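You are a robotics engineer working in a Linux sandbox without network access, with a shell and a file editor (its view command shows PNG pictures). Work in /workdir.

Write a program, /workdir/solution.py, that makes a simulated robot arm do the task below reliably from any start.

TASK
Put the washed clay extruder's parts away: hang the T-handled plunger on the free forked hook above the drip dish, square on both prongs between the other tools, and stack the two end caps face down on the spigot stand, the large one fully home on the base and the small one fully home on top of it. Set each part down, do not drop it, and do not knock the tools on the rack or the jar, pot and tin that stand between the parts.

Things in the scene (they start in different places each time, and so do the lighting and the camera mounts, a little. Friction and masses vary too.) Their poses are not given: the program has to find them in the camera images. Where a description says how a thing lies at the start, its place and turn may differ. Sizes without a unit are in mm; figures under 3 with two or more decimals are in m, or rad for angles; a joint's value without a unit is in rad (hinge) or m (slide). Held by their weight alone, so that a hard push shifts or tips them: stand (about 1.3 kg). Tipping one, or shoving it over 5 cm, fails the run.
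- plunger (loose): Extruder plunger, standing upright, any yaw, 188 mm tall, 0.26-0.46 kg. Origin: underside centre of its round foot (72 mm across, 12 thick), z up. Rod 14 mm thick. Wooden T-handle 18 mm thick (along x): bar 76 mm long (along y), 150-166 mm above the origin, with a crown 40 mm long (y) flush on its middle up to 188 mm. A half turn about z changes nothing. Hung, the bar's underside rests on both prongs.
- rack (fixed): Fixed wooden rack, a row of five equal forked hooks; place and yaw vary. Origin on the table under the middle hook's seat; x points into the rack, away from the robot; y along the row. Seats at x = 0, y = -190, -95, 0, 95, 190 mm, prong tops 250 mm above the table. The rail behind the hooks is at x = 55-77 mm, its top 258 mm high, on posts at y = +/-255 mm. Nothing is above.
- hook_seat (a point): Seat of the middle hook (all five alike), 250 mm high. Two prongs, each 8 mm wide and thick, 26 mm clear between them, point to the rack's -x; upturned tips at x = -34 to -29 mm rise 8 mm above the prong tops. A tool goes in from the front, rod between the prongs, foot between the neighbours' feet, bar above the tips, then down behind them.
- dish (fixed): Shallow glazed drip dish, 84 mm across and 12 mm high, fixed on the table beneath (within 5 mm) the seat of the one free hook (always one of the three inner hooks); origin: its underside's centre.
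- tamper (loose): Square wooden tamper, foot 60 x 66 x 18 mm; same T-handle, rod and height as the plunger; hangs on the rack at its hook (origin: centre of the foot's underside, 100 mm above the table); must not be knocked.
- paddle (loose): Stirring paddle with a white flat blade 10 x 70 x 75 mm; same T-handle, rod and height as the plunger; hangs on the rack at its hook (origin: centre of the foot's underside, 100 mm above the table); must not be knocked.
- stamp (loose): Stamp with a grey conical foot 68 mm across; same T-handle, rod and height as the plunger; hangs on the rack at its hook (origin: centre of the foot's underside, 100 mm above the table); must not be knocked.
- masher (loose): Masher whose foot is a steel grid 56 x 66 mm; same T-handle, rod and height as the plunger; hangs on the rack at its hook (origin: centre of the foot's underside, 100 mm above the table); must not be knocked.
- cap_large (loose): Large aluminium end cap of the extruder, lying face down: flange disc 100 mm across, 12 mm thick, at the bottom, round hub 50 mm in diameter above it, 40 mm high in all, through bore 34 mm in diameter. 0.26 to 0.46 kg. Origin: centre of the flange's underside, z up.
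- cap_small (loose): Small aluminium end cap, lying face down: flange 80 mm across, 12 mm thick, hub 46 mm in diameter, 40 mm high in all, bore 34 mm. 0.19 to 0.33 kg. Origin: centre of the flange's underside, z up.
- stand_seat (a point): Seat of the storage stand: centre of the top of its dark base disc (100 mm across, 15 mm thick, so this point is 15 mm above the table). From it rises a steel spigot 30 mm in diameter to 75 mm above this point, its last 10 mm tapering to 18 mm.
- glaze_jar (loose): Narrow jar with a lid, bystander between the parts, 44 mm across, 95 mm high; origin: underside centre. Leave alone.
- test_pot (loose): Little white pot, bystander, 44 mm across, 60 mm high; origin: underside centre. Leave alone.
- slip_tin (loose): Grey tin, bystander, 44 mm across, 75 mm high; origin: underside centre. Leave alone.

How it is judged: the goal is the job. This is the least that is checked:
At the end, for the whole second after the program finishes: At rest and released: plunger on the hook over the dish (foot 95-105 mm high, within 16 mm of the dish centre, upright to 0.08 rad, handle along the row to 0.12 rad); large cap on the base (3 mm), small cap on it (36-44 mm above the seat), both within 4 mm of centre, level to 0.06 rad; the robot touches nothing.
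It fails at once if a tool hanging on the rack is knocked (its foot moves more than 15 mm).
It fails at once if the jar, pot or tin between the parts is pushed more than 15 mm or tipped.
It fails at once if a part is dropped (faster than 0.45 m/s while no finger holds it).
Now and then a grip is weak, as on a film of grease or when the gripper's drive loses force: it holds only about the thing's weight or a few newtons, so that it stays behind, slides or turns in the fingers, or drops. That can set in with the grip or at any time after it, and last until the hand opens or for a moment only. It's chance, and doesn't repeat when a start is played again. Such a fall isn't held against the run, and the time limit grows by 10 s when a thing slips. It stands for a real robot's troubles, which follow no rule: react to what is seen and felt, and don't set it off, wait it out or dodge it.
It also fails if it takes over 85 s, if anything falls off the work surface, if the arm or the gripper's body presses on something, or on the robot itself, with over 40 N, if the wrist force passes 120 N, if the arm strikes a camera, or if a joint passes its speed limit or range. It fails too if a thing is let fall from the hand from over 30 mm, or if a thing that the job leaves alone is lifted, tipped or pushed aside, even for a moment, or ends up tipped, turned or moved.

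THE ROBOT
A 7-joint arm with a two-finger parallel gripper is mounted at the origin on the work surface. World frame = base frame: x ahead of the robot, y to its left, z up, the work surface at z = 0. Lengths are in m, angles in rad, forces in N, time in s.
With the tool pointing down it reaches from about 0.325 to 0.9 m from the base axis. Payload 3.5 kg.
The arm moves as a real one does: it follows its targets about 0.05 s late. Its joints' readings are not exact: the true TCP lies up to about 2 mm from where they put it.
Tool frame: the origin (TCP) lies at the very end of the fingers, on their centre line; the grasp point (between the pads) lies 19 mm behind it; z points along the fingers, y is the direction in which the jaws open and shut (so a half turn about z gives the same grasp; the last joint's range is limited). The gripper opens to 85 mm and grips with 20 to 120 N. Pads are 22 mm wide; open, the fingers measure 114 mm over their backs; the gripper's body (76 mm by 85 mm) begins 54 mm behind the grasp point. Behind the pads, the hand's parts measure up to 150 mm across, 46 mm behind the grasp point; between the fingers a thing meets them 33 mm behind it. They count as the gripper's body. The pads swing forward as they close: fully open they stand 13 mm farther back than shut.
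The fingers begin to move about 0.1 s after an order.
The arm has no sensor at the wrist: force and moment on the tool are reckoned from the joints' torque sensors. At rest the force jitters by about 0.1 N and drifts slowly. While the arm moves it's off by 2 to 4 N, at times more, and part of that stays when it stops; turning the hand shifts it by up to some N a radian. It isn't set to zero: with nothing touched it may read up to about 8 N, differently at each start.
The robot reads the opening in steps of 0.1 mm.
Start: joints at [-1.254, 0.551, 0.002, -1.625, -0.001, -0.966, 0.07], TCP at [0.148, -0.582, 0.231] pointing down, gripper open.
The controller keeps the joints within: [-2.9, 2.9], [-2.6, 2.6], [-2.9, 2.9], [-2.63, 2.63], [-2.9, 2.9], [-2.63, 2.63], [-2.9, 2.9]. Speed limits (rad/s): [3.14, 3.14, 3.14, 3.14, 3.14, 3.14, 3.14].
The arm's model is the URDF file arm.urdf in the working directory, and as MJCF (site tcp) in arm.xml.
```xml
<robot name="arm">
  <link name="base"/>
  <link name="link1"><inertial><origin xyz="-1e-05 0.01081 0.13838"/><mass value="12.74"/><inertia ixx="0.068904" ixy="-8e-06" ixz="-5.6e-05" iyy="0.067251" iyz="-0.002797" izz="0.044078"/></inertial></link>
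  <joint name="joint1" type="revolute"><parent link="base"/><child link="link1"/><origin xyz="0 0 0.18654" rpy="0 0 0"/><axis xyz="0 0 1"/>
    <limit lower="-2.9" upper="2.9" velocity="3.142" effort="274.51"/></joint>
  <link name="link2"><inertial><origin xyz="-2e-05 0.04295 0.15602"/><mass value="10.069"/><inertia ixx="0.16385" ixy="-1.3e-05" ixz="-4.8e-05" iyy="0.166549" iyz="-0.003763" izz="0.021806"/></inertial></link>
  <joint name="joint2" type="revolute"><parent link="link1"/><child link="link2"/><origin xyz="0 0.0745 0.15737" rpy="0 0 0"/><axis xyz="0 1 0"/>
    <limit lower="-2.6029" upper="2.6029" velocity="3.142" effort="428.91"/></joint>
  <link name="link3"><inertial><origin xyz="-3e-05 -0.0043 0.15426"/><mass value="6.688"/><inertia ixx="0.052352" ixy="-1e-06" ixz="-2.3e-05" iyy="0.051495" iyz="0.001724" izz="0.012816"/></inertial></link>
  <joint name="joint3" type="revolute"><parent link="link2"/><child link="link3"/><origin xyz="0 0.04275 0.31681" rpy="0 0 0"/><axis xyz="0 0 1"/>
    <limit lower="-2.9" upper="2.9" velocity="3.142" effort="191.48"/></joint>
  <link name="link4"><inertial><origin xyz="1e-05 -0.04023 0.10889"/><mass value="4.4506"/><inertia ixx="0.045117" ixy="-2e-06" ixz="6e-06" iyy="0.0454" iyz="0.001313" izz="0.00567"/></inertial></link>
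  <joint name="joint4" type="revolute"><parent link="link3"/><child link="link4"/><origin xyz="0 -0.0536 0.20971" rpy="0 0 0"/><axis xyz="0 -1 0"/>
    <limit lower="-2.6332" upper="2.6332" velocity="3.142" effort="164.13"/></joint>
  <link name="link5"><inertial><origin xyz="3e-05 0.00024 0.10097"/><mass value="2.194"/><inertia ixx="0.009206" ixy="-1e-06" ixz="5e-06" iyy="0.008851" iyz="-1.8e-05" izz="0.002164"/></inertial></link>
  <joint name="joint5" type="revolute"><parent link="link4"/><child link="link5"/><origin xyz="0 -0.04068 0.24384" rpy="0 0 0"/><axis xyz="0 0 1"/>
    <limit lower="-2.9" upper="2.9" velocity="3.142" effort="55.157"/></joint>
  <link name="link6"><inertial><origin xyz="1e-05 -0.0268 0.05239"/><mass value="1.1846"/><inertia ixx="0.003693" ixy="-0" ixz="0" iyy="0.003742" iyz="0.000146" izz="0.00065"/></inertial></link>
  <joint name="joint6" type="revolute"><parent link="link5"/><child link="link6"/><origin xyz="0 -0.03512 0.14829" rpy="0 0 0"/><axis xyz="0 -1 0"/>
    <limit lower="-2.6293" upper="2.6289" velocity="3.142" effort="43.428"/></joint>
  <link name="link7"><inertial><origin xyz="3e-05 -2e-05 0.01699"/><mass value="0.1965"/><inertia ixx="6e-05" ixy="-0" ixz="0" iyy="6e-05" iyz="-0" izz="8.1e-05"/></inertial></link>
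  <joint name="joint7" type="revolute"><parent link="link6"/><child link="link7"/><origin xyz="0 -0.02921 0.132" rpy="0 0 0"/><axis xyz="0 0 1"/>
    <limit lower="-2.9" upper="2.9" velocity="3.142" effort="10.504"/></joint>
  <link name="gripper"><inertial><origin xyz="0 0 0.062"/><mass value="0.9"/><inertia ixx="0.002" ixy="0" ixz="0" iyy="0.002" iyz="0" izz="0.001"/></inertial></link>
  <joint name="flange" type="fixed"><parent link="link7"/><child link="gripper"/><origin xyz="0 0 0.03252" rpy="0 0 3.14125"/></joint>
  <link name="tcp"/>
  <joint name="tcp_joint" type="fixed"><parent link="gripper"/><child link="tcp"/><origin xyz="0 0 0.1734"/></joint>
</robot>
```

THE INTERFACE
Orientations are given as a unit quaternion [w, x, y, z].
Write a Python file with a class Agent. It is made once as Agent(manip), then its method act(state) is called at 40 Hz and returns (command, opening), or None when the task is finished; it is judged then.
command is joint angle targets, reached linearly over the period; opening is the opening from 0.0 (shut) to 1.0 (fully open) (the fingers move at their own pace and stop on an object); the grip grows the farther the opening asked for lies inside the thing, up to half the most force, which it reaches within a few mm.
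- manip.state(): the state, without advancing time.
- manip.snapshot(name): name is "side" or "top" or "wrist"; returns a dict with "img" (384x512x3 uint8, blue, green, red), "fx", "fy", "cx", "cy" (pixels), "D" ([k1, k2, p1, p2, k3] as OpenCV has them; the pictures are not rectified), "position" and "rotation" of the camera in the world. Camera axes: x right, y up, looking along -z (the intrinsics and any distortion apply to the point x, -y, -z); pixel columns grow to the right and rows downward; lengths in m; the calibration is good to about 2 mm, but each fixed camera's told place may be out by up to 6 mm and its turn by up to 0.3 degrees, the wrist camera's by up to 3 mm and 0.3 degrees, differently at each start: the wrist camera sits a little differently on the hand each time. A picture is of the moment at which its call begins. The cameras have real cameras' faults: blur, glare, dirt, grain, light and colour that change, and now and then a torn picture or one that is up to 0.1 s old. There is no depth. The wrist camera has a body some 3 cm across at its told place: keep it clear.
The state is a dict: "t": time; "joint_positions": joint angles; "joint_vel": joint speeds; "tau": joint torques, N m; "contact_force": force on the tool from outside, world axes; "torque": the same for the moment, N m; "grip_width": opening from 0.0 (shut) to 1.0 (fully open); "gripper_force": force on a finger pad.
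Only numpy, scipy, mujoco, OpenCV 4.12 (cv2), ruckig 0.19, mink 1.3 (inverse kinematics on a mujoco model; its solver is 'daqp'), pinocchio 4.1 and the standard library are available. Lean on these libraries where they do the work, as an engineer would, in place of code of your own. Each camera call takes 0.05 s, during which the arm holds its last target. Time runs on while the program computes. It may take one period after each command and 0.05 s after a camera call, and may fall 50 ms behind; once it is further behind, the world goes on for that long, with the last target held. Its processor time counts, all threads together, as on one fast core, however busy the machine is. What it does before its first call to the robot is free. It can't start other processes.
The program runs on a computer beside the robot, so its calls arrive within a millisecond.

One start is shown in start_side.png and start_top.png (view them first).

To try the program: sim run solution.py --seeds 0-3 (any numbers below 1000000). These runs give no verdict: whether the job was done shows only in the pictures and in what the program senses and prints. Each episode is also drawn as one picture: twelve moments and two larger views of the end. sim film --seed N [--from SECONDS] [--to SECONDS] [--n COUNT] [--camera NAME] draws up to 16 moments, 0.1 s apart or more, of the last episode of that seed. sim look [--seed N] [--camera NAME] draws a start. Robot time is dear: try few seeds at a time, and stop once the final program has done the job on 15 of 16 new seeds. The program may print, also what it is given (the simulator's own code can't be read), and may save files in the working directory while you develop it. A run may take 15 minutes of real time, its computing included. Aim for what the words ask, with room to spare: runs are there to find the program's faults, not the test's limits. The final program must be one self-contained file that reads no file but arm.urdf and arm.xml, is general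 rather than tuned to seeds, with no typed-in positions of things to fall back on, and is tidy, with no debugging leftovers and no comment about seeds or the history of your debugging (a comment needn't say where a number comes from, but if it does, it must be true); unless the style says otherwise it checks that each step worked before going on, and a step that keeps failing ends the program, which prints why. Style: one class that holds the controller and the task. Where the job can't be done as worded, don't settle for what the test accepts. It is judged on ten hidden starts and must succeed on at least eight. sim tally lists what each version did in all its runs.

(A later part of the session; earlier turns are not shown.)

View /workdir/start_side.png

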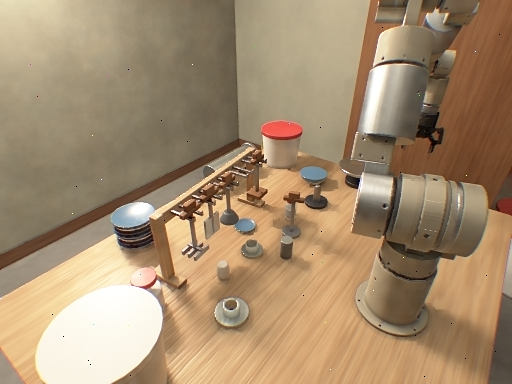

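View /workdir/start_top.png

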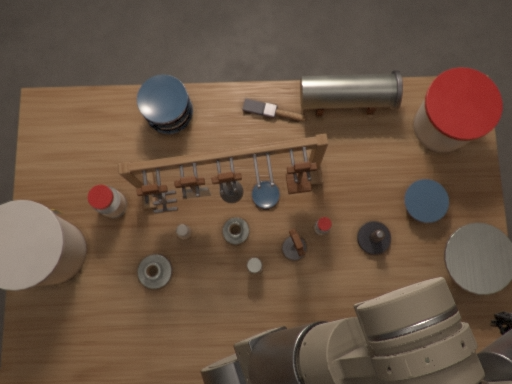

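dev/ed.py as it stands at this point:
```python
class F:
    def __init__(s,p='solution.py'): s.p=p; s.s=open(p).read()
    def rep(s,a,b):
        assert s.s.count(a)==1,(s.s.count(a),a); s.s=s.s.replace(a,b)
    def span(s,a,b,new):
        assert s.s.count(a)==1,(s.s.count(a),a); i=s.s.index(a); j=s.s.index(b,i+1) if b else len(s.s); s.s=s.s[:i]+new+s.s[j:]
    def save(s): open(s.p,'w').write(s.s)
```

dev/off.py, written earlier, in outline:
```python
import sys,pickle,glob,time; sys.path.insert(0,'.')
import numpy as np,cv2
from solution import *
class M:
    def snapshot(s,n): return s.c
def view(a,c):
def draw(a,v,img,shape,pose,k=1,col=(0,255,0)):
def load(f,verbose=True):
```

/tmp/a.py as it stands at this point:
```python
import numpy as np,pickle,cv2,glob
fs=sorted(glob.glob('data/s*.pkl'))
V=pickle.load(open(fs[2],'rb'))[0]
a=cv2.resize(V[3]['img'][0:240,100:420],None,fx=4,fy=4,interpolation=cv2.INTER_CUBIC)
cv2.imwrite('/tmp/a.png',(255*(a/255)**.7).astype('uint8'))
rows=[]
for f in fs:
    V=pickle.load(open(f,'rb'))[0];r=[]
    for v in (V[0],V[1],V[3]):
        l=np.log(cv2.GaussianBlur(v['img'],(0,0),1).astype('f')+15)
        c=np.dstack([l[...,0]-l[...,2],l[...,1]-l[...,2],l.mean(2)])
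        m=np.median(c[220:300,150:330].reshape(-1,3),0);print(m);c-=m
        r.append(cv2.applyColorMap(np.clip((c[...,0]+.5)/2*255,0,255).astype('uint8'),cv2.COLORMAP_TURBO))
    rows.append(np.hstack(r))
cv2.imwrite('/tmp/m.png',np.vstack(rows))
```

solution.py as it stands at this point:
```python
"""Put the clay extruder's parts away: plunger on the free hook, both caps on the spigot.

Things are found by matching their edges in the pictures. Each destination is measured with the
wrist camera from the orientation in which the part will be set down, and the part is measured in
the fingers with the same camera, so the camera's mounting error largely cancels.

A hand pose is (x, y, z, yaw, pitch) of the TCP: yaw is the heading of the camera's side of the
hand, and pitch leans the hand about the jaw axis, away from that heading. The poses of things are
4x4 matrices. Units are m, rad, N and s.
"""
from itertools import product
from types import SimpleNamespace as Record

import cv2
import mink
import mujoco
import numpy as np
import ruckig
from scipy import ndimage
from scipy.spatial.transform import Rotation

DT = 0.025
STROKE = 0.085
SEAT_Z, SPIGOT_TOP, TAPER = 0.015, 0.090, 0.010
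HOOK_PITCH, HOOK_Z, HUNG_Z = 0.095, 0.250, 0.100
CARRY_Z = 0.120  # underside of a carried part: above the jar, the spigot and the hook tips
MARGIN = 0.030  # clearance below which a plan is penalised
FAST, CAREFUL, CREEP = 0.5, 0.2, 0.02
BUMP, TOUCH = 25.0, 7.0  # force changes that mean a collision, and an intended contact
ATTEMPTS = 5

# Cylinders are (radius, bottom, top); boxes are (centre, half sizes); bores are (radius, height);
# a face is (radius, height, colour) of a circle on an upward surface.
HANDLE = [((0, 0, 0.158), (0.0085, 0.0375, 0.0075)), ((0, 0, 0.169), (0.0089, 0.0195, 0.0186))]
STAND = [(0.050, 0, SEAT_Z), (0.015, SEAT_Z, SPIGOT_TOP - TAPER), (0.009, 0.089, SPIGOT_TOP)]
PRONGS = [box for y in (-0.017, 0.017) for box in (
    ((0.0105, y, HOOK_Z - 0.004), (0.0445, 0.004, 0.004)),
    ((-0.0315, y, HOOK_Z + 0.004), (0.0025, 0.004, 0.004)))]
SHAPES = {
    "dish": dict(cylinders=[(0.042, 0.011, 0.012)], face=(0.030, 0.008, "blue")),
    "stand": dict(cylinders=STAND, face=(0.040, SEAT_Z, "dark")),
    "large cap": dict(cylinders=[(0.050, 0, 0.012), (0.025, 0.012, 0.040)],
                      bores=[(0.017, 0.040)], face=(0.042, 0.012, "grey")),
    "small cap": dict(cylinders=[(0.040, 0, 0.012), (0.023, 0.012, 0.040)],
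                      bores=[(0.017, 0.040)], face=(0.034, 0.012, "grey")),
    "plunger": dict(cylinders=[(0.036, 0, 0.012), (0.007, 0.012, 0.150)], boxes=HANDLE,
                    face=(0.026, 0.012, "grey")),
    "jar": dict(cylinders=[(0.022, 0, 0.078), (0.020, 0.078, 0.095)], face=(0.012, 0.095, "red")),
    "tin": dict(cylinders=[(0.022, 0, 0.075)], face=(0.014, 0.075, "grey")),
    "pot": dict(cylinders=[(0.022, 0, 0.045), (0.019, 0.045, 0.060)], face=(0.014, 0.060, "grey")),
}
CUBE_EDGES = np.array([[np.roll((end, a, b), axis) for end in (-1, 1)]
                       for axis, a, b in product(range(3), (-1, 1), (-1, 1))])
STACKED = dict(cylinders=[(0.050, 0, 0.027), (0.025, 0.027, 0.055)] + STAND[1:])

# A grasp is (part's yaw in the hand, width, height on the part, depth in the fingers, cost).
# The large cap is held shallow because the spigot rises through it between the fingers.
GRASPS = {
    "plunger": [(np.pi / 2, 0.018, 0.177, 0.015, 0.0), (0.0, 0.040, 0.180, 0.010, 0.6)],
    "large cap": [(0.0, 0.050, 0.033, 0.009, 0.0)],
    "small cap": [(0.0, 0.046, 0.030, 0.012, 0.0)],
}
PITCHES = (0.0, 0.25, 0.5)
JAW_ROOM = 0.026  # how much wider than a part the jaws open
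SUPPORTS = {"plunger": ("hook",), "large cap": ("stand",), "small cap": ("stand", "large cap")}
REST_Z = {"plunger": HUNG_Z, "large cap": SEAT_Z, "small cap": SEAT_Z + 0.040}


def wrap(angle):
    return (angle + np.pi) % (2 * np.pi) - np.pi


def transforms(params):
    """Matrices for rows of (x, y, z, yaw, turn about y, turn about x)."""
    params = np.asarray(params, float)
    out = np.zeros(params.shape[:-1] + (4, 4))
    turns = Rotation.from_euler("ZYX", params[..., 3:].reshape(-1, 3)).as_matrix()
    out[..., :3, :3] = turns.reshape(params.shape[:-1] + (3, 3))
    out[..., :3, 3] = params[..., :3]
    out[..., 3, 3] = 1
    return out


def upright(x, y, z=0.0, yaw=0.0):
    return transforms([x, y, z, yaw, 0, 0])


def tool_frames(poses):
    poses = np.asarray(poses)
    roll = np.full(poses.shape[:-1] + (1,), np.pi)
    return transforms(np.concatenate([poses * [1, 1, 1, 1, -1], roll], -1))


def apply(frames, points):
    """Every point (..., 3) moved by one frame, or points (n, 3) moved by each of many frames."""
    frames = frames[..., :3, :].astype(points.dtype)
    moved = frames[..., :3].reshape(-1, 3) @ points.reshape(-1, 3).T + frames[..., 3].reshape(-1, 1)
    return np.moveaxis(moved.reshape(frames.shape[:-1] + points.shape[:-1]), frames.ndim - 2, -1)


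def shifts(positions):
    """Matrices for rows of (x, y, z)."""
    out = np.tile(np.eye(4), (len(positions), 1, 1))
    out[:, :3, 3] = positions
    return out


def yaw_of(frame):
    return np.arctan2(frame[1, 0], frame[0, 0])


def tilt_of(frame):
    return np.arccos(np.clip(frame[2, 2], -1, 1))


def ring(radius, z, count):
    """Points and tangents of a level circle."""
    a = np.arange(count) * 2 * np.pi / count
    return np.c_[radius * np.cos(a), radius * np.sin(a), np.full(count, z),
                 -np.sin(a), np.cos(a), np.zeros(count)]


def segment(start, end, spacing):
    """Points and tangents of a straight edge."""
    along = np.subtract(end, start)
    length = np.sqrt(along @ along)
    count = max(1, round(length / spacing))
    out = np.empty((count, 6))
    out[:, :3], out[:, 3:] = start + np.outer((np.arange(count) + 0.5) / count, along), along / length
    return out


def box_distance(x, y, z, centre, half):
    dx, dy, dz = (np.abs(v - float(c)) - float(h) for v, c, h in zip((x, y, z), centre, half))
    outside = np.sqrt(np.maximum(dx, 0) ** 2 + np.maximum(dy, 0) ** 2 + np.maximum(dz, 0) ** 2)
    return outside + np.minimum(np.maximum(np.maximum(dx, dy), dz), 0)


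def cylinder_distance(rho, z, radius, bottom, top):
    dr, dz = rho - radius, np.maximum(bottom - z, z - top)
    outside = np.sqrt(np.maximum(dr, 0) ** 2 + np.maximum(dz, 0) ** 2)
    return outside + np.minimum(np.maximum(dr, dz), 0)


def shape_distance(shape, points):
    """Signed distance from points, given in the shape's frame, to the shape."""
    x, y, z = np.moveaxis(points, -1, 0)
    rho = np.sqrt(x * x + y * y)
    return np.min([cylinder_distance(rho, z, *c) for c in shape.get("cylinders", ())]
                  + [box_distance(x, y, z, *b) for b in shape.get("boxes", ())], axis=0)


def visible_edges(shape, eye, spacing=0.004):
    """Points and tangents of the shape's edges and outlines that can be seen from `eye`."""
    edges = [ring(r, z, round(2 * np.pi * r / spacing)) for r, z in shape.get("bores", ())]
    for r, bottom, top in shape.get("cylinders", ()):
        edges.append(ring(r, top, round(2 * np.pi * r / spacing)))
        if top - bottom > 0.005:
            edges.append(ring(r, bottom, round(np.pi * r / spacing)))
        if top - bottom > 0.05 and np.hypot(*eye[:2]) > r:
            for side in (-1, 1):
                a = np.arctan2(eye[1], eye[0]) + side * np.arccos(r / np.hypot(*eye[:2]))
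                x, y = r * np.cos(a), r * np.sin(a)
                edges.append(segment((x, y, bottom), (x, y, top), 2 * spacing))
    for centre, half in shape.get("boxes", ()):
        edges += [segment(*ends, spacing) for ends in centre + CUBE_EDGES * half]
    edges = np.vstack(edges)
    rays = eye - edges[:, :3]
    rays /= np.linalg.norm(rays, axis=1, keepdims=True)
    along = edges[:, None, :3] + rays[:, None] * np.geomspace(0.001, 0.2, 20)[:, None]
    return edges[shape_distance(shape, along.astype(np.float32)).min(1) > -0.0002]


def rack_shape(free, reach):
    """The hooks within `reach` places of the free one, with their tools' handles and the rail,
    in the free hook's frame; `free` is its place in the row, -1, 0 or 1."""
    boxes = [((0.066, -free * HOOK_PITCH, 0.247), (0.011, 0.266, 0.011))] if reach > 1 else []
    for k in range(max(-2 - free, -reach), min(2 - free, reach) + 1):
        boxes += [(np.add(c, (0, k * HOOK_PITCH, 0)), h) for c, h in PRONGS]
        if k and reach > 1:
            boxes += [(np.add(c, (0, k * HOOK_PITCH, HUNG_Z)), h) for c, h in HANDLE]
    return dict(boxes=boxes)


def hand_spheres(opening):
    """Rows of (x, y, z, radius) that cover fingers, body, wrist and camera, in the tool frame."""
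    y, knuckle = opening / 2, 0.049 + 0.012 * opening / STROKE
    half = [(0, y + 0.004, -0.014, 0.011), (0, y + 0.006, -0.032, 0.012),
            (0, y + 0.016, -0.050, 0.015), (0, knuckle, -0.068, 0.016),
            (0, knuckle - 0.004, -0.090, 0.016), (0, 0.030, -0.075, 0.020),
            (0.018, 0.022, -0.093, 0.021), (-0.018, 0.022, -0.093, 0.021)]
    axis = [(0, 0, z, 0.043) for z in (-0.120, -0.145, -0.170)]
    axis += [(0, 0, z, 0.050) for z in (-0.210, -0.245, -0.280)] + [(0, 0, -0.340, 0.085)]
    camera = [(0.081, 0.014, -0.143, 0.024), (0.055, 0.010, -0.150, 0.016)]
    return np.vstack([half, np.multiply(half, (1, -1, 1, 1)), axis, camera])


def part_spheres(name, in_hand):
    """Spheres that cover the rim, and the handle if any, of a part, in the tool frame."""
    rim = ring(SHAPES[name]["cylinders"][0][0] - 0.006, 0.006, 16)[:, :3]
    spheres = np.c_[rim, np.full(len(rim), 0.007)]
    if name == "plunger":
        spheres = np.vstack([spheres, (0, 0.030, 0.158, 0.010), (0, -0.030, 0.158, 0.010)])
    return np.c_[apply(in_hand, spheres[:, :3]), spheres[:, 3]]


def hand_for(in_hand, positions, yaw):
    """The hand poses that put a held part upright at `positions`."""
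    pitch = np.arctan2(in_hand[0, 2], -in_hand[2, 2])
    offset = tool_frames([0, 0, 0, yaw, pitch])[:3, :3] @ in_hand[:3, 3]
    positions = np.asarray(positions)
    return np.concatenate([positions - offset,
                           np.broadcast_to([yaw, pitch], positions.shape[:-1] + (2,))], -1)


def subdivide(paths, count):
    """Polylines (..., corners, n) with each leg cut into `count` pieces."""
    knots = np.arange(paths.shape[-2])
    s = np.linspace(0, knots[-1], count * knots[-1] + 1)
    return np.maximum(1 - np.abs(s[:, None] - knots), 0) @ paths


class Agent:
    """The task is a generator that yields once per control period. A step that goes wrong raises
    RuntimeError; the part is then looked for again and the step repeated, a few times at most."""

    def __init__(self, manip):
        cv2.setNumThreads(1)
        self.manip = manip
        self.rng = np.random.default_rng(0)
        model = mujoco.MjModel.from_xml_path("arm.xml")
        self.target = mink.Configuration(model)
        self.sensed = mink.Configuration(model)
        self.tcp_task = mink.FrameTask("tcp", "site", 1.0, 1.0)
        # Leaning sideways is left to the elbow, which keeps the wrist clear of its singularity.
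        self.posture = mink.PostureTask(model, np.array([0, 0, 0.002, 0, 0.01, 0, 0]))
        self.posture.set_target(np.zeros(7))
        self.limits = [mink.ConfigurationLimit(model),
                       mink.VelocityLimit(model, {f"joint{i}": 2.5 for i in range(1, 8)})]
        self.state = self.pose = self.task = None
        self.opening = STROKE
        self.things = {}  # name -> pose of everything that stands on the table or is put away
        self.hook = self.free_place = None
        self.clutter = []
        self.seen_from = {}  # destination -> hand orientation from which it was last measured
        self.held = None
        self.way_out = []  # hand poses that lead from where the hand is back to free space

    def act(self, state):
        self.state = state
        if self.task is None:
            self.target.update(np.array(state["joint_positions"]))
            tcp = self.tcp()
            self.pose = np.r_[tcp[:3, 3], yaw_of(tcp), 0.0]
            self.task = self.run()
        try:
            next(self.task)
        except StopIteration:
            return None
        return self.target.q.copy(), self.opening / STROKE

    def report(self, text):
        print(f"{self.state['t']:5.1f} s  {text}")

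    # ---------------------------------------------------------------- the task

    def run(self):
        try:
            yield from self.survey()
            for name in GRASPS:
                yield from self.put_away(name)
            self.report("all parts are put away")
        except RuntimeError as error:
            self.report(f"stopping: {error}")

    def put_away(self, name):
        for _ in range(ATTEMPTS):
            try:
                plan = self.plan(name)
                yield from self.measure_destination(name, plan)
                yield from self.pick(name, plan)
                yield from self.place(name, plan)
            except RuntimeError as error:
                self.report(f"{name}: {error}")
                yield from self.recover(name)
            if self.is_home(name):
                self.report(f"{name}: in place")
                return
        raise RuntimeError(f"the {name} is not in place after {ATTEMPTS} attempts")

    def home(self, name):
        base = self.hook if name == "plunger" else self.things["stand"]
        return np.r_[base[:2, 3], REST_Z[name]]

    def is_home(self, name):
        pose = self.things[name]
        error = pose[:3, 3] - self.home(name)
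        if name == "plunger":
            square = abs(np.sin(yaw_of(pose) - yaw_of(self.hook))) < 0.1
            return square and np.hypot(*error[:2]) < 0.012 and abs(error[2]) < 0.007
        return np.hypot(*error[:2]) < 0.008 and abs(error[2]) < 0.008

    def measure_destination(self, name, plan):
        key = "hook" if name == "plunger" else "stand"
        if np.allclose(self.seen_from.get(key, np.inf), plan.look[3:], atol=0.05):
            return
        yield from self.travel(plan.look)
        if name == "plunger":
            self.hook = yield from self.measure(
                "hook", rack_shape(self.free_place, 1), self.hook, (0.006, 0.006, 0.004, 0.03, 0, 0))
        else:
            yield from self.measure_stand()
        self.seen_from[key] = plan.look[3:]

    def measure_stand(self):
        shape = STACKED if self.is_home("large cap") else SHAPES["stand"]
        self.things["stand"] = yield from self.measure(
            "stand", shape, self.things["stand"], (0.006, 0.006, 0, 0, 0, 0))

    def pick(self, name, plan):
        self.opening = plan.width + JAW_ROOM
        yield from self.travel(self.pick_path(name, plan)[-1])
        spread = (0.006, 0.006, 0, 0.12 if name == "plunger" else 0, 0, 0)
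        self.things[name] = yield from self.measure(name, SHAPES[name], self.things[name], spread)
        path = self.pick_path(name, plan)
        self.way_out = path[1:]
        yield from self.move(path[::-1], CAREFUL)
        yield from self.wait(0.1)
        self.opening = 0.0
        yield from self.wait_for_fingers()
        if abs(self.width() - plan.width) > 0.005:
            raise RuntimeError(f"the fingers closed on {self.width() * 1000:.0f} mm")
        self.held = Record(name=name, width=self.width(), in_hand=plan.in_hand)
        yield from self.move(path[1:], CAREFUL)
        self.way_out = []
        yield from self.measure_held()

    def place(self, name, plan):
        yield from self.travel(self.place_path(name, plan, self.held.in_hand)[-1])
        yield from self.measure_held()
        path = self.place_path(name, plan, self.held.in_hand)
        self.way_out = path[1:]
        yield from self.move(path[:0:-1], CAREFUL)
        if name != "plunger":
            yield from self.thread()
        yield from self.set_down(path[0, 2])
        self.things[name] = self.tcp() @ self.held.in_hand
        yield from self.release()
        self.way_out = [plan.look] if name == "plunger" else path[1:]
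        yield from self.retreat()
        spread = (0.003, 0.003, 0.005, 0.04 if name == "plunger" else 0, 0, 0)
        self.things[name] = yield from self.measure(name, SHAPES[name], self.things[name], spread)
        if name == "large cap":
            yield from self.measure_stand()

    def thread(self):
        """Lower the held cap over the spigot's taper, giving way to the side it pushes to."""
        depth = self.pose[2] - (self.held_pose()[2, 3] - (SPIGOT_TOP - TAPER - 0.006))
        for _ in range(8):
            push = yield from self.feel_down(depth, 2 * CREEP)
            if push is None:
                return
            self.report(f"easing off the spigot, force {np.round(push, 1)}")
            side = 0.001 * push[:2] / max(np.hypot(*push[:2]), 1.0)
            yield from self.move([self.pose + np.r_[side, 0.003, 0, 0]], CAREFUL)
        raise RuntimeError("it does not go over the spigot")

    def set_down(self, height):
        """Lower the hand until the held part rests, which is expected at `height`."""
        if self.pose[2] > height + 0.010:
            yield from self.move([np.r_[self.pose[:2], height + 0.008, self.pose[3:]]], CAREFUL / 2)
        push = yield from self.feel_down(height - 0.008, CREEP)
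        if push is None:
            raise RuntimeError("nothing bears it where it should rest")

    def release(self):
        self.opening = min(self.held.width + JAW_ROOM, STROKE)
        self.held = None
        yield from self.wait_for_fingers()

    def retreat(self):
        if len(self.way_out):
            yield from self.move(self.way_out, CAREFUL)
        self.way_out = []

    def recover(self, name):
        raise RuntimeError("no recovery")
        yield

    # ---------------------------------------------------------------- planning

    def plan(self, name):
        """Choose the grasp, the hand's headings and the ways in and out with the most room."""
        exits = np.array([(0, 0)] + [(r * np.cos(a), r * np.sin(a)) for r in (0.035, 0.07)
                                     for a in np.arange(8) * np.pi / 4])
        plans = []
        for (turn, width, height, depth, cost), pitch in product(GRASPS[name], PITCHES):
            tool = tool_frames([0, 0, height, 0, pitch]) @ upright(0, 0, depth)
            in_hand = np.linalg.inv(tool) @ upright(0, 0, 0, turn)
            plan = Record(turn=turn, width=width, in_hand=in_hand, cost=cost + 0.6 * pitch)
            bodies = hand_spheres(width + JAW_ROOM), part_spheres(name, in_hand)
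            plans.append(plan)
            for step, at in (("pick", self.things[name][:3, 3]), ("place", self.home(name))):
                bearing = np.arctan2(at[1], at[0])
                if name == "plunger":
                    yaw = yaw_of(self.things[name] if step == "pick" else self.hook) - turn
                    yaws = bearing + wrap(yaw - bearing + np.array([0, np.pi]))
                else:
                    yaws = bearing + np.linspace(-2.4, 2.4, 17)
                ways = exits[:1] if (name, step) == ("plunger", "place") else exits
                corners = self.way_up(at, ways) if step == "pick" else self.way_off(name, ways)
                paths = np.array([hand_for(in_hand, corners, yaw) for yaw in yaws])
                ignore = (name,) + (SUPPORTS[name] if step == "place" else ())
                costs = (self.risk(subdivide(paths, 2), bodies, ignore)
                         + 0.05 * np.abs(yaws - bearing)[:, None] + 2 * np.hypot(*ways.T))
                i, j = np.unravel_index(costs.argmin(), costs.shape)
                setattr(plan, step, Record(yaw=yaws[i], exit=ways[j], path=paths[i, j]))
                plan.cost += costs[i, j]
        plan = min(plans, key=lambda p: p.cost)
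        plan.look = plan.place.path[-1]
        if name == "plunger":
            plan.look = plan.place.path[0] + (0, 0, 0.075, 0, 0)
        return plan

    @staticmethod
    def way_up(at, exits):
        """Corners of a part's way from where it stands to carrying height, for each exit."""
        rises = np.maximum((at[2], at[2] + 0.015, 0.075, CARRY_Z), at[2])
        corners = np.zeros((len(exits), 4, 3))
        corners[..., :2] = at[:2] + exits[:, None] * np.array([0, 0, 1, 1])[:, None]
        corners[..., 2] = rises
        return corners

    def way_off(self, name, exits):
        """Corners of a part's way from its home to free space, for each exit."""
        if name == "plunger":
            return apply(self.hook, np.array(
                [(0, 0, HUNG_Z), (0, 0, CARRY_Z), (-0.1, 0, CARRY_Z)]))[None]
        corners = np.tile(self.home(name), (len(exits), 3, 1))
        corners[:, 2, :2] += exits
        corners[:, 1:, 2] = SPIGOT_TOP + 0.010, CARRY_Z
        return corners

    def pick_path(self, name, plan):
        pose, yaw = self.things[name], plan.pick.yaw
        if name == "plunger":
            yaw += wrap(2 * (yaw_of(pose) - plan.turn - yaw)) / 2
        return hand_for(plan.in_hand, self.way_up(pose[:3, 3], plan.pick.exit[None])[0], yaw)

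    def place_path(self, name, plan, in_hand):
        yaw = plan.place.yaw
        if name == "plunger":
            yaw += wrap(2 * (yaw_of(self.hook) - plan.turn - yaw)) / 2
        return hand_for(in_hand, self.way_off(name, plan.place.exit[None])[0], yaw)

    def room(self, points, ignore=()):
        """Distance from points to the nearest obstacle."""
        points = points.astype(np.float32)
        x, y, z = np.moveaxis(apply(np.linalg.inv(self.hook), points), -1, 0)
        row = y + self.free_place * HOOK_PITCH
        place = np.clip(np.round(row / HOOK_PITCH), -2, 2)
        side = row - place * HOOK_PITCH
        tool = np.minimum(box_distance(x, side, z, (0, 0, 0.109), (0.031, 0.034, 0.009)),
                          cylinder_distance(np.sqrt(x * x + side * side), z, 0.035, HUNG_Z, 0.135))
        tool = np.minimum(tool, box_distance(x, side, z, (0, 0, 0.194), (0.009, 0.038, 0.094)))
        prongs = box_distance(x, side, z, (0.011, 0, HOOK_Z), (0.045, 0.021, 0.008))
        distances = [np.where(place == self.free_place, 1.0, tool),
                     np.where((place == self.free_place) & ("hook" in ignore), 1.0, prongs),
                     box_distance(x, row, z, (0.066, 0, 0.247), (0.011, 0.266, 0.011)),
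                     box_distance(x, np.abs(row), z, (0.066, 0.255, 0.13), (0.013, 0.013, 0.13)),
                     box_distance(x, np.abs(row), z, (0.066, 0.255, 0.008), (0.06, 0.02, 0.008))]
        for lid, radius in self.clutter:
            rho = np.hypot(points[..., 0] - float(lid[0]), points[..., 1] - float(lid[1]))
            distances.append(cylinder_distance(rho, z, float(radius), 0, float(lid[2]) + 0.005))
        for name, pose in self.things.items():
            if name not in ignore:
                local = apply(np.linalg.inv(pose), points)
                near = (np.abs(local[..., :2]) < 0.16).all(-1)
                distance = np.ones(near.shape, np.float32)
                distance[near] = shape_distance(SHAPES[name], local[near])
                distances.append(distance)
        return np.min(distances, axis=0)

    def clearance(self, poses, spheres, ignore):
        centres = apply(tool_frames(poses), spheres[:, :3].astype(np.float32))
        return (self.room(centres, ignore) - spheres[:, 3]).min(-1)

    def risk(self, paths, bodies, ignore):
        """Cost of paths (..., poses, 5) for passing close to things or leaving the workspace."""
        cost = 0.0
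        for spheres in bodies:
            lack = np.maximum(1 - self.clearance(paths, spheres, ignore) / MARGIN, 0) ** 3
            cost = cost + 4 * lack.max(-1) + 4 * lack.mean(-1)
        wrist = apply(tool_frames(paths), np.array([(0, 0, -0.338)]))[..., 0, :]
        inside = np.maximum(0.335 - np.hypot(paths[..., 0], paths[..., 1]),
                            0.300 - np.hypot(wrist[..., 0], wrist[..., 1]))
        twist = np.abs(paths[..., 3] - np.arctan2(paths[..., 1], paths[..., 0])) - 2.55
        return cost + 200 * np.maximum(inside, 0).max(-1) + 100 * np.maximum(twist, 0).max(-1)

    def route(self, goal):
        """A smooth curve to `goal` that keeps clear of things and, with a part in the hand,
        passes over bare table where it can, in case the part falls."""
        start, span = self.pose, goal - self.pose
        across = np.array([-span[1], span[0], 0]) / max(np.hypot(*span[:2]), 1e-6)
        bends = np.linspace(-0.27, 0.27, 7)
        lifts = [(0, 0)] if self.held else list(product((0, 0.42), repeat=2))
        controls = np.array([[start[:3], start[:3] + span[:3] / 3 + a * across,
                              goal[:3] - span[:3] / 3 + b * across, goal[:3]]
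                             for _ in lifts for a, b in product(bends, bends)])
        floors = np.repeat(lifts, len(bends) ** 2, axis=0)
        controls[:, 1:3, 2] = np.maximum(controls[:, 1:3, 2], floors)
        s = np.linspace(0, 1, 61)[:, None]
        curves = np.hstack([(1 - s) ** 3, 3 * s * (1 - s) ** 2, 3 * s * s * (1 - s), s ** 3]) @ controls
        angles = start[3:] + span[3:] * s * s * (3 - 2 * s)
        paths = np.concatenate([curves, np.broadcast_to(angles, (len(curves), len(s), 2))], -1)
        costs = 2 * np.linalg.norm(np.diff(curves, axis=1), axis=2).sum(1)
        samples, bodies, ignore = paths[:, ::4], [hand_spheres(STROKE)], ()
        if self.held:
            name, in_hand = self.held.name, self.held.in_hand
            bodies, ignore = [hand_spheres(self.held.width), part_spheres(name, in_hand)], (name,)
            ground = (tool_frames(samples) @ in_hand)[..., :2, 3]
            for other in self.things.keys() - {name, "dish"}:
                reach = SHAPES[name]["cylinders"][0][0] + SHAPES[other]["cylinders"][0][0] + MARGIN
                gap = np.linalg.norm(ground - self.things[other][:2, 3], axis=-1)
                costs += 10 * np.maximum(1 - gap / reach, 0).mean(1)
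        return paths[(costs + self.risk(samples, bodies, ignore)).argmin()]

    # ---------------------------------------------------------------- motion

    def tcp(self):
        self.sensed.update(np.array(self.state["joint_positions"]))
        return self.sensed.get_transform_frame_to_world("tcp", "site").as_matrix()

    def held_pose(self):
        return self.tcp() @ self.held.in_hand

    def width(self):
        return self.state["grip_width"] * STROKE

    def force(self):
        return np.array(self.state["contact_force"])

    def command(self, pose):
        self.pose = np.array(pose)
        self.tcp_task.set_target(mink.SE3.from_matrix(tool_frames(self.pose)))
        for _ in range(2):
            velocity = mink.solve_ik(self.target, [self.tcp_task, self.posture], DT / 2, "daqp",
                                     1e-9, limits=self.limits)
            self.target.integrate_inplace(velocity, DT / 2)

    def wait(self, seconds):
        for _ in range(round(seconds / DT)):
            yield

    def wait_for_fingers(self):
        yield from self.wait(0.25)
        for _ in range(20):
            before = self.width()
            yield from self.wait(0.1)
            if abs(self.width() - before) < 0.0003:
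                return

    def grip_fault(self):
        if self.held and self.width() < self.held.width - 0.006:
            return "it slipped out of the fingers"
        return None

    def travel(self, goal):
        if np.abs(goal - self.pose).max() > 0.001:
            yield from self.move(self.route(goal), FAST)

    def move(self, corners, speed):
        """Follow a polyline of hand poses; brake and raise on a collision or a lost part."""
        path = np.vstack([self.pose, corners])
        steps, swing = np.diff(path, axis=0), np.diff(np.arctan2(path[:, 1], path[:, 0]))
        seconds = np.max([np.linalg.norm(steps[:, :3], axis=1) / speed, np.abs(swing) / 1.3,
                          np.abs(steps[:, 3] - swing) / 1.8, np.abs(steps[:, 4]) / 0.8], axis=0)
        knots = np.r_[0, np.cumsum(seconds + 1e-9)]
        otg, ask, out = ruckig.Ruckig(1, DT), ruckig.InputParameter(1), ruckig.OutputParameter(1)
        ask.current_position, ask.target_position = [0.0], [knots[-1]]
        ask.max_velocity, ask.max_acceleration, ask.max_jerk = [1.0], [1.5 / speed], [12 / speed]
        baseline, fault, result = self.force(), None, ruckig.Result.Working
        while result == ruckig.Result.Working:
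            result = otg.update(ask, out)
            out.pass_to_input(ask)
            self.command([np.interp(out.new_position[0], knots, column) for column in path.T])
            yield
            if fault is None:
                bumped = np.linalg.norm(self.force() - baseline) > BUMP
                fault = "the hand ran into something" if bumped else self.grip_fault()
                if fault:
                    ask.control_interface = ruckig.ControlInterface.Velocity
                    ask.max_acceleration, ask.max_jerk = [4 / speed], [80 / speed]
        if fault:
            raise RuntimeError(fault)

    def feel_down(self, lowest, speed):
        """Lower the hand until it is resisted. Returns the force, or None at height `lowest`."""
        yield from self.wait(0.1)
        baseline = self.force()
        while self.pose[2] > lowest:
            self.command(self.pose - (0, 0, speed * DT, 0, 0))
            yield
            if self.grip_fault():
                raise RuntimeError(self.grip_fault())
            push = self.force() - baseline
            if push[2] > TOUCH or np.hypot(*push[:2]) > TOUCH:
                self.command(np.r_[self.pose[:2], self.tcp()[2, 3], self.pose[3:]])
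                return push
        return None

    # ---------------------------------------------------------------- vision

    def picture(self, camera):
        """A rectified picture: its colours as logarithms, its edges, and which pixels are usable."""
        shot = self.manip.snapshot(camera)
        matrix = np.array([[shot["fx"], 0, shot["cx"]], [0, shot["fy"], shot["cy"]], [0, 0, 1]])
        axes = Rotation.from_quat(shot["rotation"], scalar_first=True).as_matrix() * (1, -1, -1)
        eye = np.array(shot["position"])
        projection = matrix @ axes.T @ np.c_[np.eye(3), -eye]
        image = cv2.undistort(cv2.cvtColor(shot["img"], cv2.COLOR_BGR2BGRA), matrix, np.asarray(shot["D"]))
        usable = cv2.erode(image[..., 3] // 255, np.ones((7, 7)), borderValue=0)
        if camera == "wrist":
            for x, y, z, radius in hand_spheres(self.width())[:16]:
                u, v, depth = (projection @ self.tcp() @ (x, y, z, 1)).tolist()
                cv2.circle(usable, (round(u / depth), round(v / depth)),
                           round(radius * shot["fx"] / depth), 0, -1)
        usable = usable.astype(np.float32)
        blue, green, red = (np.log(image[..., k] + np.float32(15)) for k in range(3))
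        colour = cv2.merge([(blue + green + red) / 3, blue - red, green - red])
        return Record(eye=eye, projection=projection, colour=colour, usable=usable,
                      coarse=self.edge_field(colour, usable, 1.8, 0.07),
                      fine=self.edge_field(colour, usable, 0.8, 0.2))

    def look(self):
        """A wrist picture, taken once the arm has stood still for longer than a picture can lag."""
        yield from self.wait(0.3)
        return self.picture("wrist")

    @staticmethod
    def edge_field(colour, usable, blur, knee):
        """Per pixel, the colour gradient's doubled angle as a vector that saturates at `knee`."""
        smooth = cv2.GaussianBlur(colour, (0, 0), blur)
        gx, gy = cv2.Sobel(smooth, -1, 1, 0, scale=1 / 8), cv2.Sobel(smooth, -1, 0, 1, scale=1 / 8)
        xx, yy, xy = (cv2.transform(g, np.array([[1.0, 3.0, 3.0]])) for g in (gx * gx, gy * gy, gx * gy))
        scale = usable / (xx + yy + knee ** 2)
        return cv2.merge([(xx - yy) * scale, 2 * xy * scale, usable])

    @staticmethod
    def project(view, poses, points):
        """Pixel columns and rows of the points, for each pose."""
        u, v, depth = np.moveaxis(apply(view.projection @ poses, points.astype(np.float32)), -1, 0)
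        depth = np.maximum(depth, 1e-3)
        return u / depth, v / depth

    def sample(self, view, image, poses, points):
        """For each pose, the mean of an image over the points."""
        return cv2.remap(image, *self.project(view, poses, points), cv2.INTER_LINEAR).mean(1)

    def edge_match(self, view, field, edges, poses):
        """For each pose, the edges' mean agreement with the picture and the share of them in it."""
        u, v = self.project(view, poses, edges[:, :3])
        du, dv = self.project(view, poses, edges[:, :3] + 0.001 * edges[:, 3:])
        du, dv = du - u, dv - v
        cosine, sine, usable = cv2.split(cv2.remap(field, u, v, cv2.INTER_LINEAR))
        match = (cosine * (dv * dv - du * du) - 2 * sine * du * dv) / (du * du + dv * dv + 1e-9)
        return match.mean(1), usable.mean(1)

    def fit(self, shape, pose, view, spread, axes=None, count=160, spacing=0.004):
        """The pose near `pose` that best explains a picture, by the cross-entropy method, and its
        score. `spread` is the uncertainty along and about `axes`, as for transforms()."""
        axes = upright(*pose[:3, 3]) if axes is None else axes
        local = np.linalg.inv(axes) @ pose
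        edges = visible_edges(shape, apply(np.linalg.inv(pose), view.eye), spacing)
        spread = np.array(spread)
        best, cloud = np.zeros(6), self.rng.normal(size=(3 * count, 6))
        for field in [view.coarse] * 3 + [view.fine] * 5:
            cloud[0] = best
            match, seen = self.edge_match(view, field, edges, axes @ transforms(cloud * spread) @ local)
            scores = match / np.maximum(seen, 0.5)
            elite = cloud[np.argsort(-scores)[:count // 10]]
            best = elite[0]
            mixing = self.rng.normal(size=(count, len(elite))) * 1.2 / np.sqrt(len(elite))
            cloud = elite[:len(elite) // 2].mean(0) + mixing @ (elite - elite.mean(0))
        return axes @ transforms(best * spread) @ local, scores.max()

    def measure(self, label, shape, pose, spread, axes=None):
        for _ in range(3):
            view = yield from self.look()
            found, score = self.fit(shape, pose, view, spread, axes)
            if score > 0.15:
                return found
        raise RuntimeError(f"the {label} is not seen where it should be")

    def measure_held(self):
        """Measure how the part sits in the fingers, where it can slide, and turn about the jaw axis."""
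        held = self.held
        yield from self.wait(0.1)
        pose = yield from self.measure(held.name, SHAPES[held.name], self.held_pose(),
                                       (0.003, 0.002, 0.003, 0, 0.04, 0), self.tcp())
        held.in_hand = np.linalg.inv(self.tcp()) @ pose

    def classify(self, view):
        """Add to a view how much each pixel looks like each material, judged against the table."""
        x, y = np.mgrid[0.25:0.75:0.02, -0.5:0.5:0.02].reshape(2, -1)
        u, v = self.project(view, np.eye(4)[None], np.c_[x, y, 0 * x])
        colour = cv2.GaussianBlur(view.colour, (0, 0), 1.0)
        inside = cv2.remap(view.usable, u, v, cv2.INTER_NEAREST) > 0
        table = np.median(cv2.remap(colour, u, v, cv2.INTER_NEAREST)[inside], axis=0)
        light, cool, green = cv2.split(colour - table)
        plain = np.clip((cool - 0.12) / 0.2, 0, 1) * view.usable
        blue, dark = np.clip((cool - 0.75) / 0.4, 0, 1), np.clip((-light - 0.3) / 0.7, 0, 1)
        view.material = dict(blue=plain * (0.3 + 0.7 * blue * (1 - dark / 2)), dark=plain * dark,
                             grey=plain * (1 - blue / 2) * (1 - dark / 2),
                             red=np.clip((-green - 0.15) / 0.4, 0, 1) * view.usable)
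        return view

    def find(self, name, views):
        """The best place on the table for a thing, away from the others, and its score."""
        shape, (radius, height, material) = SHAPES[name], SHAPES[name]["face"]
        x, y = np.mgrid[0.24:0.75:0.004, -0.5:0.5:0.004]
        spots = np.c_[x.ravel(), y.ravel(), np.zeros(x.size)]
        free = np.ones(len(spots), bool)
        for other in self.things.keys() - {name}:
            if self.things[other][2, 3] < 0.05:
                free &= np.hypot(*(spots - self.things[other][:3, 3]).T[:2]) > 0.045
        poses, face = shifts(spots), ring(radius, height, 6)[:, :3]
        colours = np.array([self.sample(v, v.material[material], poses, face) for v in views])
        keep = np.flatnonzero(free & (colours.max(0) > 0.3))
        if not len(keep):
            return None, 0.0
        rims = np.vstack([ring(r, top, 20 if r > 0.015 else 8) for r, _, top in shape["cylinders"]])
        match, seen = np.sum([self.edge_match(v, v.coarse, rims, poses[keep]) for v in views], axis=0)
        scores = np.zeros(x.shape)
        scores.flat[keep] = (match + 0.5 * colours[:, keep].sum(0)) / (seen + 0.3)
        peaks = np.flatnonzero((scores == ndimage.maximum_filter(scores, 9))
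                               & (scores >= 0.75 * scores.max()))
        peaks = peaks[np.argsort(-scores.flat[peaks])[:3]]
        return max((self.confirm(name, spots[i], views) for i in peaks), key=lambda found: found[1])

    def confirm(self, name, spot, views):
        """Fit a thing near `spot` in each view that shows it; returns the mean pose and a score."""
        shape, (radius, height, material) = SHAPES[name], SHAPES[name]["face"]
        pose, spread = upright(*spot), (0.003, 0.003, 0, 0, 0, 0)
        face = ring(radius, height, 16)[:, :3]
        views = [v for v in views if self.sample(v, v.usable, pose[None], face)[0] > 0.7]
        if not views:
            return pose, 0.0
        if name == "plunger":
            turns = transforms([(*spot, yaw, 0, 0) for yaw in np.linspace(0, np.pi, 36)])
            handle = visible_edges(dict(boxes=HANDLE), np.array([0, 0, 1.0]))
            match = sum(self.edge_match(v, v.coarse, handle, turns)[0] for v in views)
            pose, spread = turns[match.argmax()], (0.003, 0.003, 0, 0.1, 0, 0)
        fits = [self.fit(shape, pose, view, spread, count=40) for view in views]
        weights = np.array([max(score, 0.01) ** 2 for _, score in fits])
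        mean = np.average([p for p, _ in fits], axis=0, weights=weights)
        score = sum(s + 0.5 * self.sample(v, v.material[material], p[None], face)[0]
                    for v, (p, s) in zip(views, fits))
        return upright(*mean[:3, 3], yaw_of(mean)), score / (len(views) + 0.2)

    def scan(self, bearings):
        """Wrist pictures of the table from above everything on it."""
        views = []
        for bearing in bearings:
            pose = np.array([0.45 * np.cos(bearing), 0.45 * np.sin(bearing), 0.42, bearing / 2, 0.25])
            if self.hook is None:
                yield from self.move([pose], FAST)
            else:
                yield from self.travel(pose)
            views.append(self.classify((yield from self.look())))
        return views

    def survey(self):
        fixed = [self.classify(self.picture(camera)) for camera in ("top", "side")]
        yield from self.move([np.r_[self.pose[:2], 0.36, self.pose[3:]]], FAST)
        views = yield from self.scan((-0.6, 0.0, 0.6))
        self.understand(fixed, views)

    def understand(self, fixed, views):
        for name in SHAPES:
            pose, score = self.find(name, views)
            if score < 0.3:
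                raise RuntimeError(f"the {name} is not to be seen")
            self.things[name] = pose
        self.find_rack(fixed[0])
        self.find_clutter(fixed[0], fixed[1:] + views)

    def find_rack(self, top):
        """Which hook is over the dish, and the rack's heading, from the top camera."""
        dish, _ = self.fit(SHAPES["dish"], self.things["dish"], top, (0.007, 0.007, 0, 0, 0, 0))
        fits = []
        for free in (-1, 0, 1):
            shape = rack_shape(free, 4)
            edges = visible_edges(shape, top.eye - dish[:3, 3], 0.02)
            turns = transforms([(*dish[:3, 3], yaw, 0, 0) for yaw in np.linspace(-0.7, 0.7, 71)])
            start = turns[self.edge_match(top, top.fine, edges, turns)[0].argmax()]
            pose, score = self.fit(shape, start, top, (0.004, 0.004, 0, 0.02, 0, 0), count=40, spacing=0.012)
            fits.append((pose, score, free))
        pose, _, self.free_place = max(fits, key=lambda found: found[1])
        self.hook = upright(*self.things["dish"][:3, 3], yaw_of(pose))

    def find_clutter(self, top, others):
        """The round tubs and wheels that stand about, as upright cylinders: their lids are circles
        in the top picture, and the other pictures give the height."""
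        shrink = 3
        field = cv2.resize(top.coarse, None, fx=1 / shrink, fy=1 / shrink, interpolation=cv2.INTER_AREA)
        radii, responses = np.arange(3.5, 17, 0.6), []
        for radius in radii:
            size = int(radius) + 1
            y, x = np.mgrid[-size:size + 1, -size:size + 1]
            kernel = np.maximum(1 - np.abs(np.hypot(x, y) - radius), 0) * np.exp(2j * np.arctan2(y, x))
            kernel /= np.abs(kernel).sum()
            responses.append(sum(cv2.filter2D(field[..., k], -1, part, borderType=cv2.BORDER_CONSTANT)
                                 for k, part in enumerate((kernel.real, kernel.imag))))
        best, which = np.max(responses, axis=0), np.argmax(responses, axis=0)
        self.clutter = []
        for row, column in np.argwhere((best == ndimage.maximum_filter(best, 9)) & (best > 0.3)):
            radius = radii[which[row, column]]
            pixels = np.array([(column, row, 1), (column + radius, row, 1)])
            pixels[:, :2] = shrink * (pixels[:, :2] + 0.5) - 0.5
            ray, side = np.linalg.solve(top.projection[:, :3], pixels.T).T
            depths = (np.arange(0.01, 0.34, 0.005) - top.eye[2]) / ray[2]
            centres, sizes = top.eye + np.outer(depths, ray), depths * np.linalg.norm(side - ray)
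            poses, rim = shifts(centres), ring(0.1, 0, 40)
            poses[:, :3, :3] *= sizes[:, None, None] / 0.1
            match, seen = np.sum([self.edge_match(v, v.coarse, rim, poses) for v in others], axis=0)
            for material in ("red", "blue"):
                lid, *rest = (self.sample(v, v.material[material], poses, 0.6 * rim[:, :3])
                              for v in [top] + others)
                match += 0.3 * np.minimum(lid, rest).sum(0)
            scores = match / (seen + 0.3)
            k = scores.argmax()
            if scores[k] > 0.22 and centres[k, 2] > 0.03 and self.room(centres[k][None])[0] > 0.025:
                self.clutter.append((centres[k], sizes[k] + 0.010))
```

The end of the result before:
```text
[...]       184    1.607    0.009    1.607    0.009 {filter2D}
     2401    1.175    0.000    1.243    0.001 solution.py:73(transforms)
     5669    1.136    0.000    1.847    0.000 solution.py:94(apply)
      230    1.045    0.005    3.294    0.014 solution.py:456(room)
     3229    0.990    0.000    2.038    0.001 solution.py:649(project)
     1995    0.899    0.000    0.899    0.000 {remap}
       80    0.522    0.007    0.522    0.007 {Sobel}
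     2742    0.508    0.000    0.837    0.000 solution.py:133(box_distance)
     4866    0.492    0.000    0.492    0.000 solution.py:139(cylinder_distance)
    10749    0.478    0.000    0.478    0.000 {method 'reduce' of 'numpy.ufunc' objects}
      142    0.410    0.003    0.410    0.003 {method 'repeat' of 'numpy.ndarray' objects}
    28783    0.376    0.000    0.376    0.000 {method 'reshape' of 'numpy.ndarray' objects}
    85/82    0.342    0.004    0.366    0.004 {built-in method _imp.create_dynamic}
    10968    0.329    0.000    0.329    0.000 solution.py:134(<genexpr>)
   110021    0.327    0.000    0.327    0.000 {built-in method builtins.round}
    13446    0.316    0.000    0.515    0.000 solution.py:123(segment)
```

```bash
cd /workdir; python3 - <<'E'
import sys; sys.path.insert(0,'dev')
from ed import F
f=F()
f.rep('''            if scores[k] > 0.22 and centres[k, 2] > 0.03 and self.room(centres[k][None])[0] > 0.025:
''','''            foreign = sum(self.sample(top, top.material[m], poses[:1], 0.6 * rim[:, :3])[0]
                          for m in top.material)
            known = centres[k, 2] < 0.03 or self.room(centres[k][None])[0] < 0.025
            if scores[k] > 0.22 and foreign > 0.6 and not known:
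''')
f.save()
E
cat > dev/tail.py <<'E'

import pickle as _pk, time as _tm
_Base=Agent
class _Rec:
    def __init__(s,m,a): s.m=m; s.a=a
    def state(s): return s.m.state()
    def snapshot(s,n):
        c=s.m.snapshot(n); st=s.a.state; s.a.shots.append(dict(c,name=n,q=st['joint_positions'],t=st['t'],w=st['grip_width'])); return c
class Agent(_Base):
    def __init__(s,m):
        s.shots=[]; s.fits=[]; s.log=[]; s.notes=[]; _Base.__init__(s,_Rec(m,s)); np.set_printoptions(precision=4,suppress=True,linewidth=150)
    def dump(s):
        _pk.dump((s.shots,s.log,s.fits),open('data/r_%05d.pkl'%round(s.shots[0]['position'][0]*1e5),'wb')); print('file r_%05d'%round(s.shots[0]['position'][0]*1e5))
    def act(s,st):
        try: r=_Base.act(s,st)
        except Exception: s.dump(); raise
        s.log.append((st['t'],s.pose.copy(),s.tcp()[:3,3],st['contact_force'],st['grip_width']*85,st['gripper_force'],s.opening,st['torque']))
        if r is None: s.dump()
        return r
    def fit(s,shape,pose,view,spread,*a,**k):
        p,sc=_Base.fit(s,shape,pose,view,spread,*a,**k)
        if 'count' not in k and s.hook is not None:
            s.fits.append((len(s.shots)-1,shape,pose,p,sc))
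            n=[k for k,v in SHAPES.items() if v is shape]
            s.report('  fit %s%s %.2f d=%s tilt %.3f dyaw %.3f at %s'%(n[0] if n else '-',' held' if s.held else '',sc,np.round((p-pose)[:3,3]*1e3,1),tilt_of(p),wrap(yaw_of(p)-yaw_of(pose)),np.round(p[:3,3]*1e3)))
        return p,sc
    def plan(s,n):
        p=_Base.plan(s,n); s.report('  plan %s %.1f turn %.1f pick %s %s place %s %s'%(n,p.cost,p.turn,p.pick.path[0].round(2),p.pick.exit,p.place.path[0].round(2),p.place.exit)); return p
    def feel_down(s,*a):
        r=yield from _Base.feel_down(s,*a)
        s.report('  felt %s part z %.1f grip %.1f N w %.1f'%(None if r is None else r.round(1),s.held_pose()[2,3]*1e3,s.state['gripper_force'],s.width()*1e3)); return r
    def report(s,t):
        _Base.report(s,t)
        if not t.startswith('  '): 
            _pk.dump((s.shots,s.log,s.fits),open('data/r_%05d.pkl'%round(s.shots[0]['position'][0]*1e5),'wb')) if False else None
E
cat > dev/go.sh <<'E'
cd /workdir; cat solution.py dev/tail.py > dev/dbg.py; sim run dev/dbg.py --seeds $1
E
cat > dev/show.py <<'E'
import sys; sys.path.insert(0,'dev')
from off import *
S,L,Fi=pickle.load(open(sys.argv[1],'rb')); a=Agent(M()); ims=[]
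sel=[int(x) for x in sys.argv[2:]] or range(len(Fi))
for k in sel:
    i,shape,p0,p,sc=Fi[k]
    v=view(a,S[i]); im=(255*(v.img/255)**.7).astype('uint8'); draw(a,v,im,shape,p); cv2.putText(im,'%d t=%.1f %.2f'%(k,S[i]['t'],sc),(5,20),0,.6,(0,255,255),2); ims.append(im)
n=4 if len(ims)>9 else 3
while len(ims)%n: ims.append(ims[0]*0)
cv2.imwrite('/tmp/m.png',np.vstack([np.hstack(ims[i:i+n]) for i in range(0,len(ims),n)]))
E
bash dev/go.sh 2-3
```

```text
seed 2: ran (40.39 s, 0.92 s of it while the program computed)
  peaks (forces smoothed over 0.04 s; joint_speed as a share of its limit): {'wrist_N': 20.35, 'joint_speed': 0.83}
  printed:
      5.3 s    plan plunger 0.1 turn 1.6 pick [0.58 0.26 0.16 0.25 0.  ] [0. 0.] place [0.66 0.07 0.26 1.41 0.  ] [0. 0.]
      7.6 s    fit - 0.53 d=[-0.8  1.6  1.1] tilt 0.000 dyaw -0.005 at [657.  68.   1.]
      9.2 s    fit plunger 0.53 d=[-1.3  1.   0. ] tilt 0.000 dyaw -0.008 at [576. 259.   0.]
     12.0 s    fit plunger held 0.45 d=[-1.9 -1.4 -6.6] tilt 0.006 dyaw 0.000 at [573. 257. 114.]
     13.7 s    fit plunger held 0.46 d=[-0.1  0.  -0.4] tilt 0.001 dyaw -0.000 at [558.  84. 121.]
     15.7 s    felt [-2.  -2.3  7.5] part z 95.4 grip 61.8 N w 16.9
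     17.1 s    fit plunger 0.51 d=[1.1 1.8 1.3] tilt 0.000 dyaw -0.019 at [658.  70.  97.]
     17.1 s  plunger: in place
     17.1 s    plan large cap 0.1 turn 0.0 pick [ 0.45 -0.37  0.02 -0.38  0.  ] [0. 0.] place [0.44 0.07 0.04 0.16 0.  ] [0. 0.]
     18.9 s    fit stand 0.62 d=[-0.8  0.2  0. ] tilt 0.000 dyaw 0.000 at [439.  72.   0.]
     20.6 s    fit large cap 0.53 d=[0.4 0.7 0. ] tilt 0.000 dyaw 0.000 at [ 452. -366.    0.]
     23.3 s    fit large cap held 0.48 d=[-2.7 -0.1 -5.7] tilt 0.004 dyaw -0.000 at [ 449. -366.  115.]
     25.3 s    fit large cap held 0.49 d=[-0.4 -0.4 -0.9] tilt 0.002 dyaw -0.000 at [439.  72. 120.]
     26.4 s    felt None part z 77.7 grip 62.2 N w 47.7
     27.8 s    felt [-2.2  2.1 22.5] part z 12.4 grip 64.6 N w 47.7
     29.4 s    fit large cap 0.51 d=[ 0.3 -0.9 -0.9] tilt 0.000 dyaw 0.000 at [440.  72.  12.]
     29.7 s    fit - 0.43 d=[ 1.  -0.4  0. ] tilt 0.000 dyaw 0.000 at [440.  72.   0.]
     29.7 s  large cap: in place
     29.7 s    plan small cap 0.0 turn 0.0 pick [ 0.45 -0.21  0.02 -0.44  0.  ] [0. 0.] place [0.44 0.07 0.07 0.16 0.  ] [0. 0.]
     31.2 s    fit small cap 0.50 d=[-0.3  2.2  0. ] tilt 0.000 dyaw 0.000 at [ 446. -206.    0.]
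     34.0 s    fit small cap held 0.47 d=[-2.9  0.5 -5.5] tilt 0.024 dyaw -0.000 at [ 442. -205.  115.]
     35.5 s    fit small cap held 0.35 d=[ 0.5 -1.  -0.8] tilt 0.017 dyaw -0.000 at [441.  71. 119.]
     36.6 s    felt None part z 78.7 grip 61.4 N w 44.0
     37.7 s    felt [-6.2  1.4 21.9] part z 52.2 grip 63.4 N w 44.0
     39.0 s    fit small cap 0.41 d=[-0.7 -0.4 -2.5] tilt 0.001 dyaw 0.000 at [439.  72.  50.]
     39.0 s  small cap: in place
     39.0 s  all parts are put away
    file r_24446
seed 3: ran (21.84 s, 0.72 s of it while the program computed)
  peaks (forces smoothed over 0.04 s; joint_speed as a share of its limit): {'wrist_N': 27.53, 'joint_speed': 0.81}
  printed:
      5.3 s    plan plunger 0.2 turn 1.6 pick [ 0.38  0.21  0.16 -0.95  0.  ] [0. 0.] place [ 0.64 -0.01  0.26 -1.53  0.  ] [0. 0.]
      7.6 s    fit - 0.60 d=[ 0.9 -0.2  2.1] tilt 0.000 dyaw -0.008 at [639.  -9.   2.]
      9.1 s    fit plunger 0.64 d=[-0.8  0.2  0. ] tilt 0.000 dyaw 0.030 at [384. 207.   0.]
     11.8 s    fit plunger held 0.58 d=[-0.6  0.7 -5. ] tilt 0.013 dyaw 0.000 at [382. 207. 115.]
     13.5 s    fit plunger held 0.57 d=[0.2 0.8 0.6] tilt 0.007 dyaw -0.000 at [538. -12. 122.]
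     15.5 s    felt [ 0.4 -0.1  8.7] part z 96.3 grip 60.1 N w 16.9
     16.9 s    fit plunger 0.53 d=[ 0.2  0.2 -6.9] tilt 0.001 dyaw 0.003 at [640.  -9.  89.]
     16.9 s    plan plunger 11.1 turn 0.0 pick [ 0.64 -0.01  0.26  0.03  0.  ] [-0.07  0.  ] place [ 0.64 -0.01  0.27  0.03  0.  ] [0. 0.]
     18.6 s    fit - 0.37 d=[ 1.  -0.5  0.3] tilt 0.000 dyaw -0.002 at [640.  -9.   2.]
     19.6 s    fit plunger 0.47 d=[ 0.8 -4.1  0. ] tilt 0.001 dyaw -0.004 at [641. -13.  89.]
     20.5 s  plunger: the hand ran into something
     20.5 s  stopping: no recovery
    file r_25749
seed 2 drawn, picture: /workdir/pics/film_7_2.png
seed 3 drawn, picture: /workdir/pics/film_7_3.png
2 run
```

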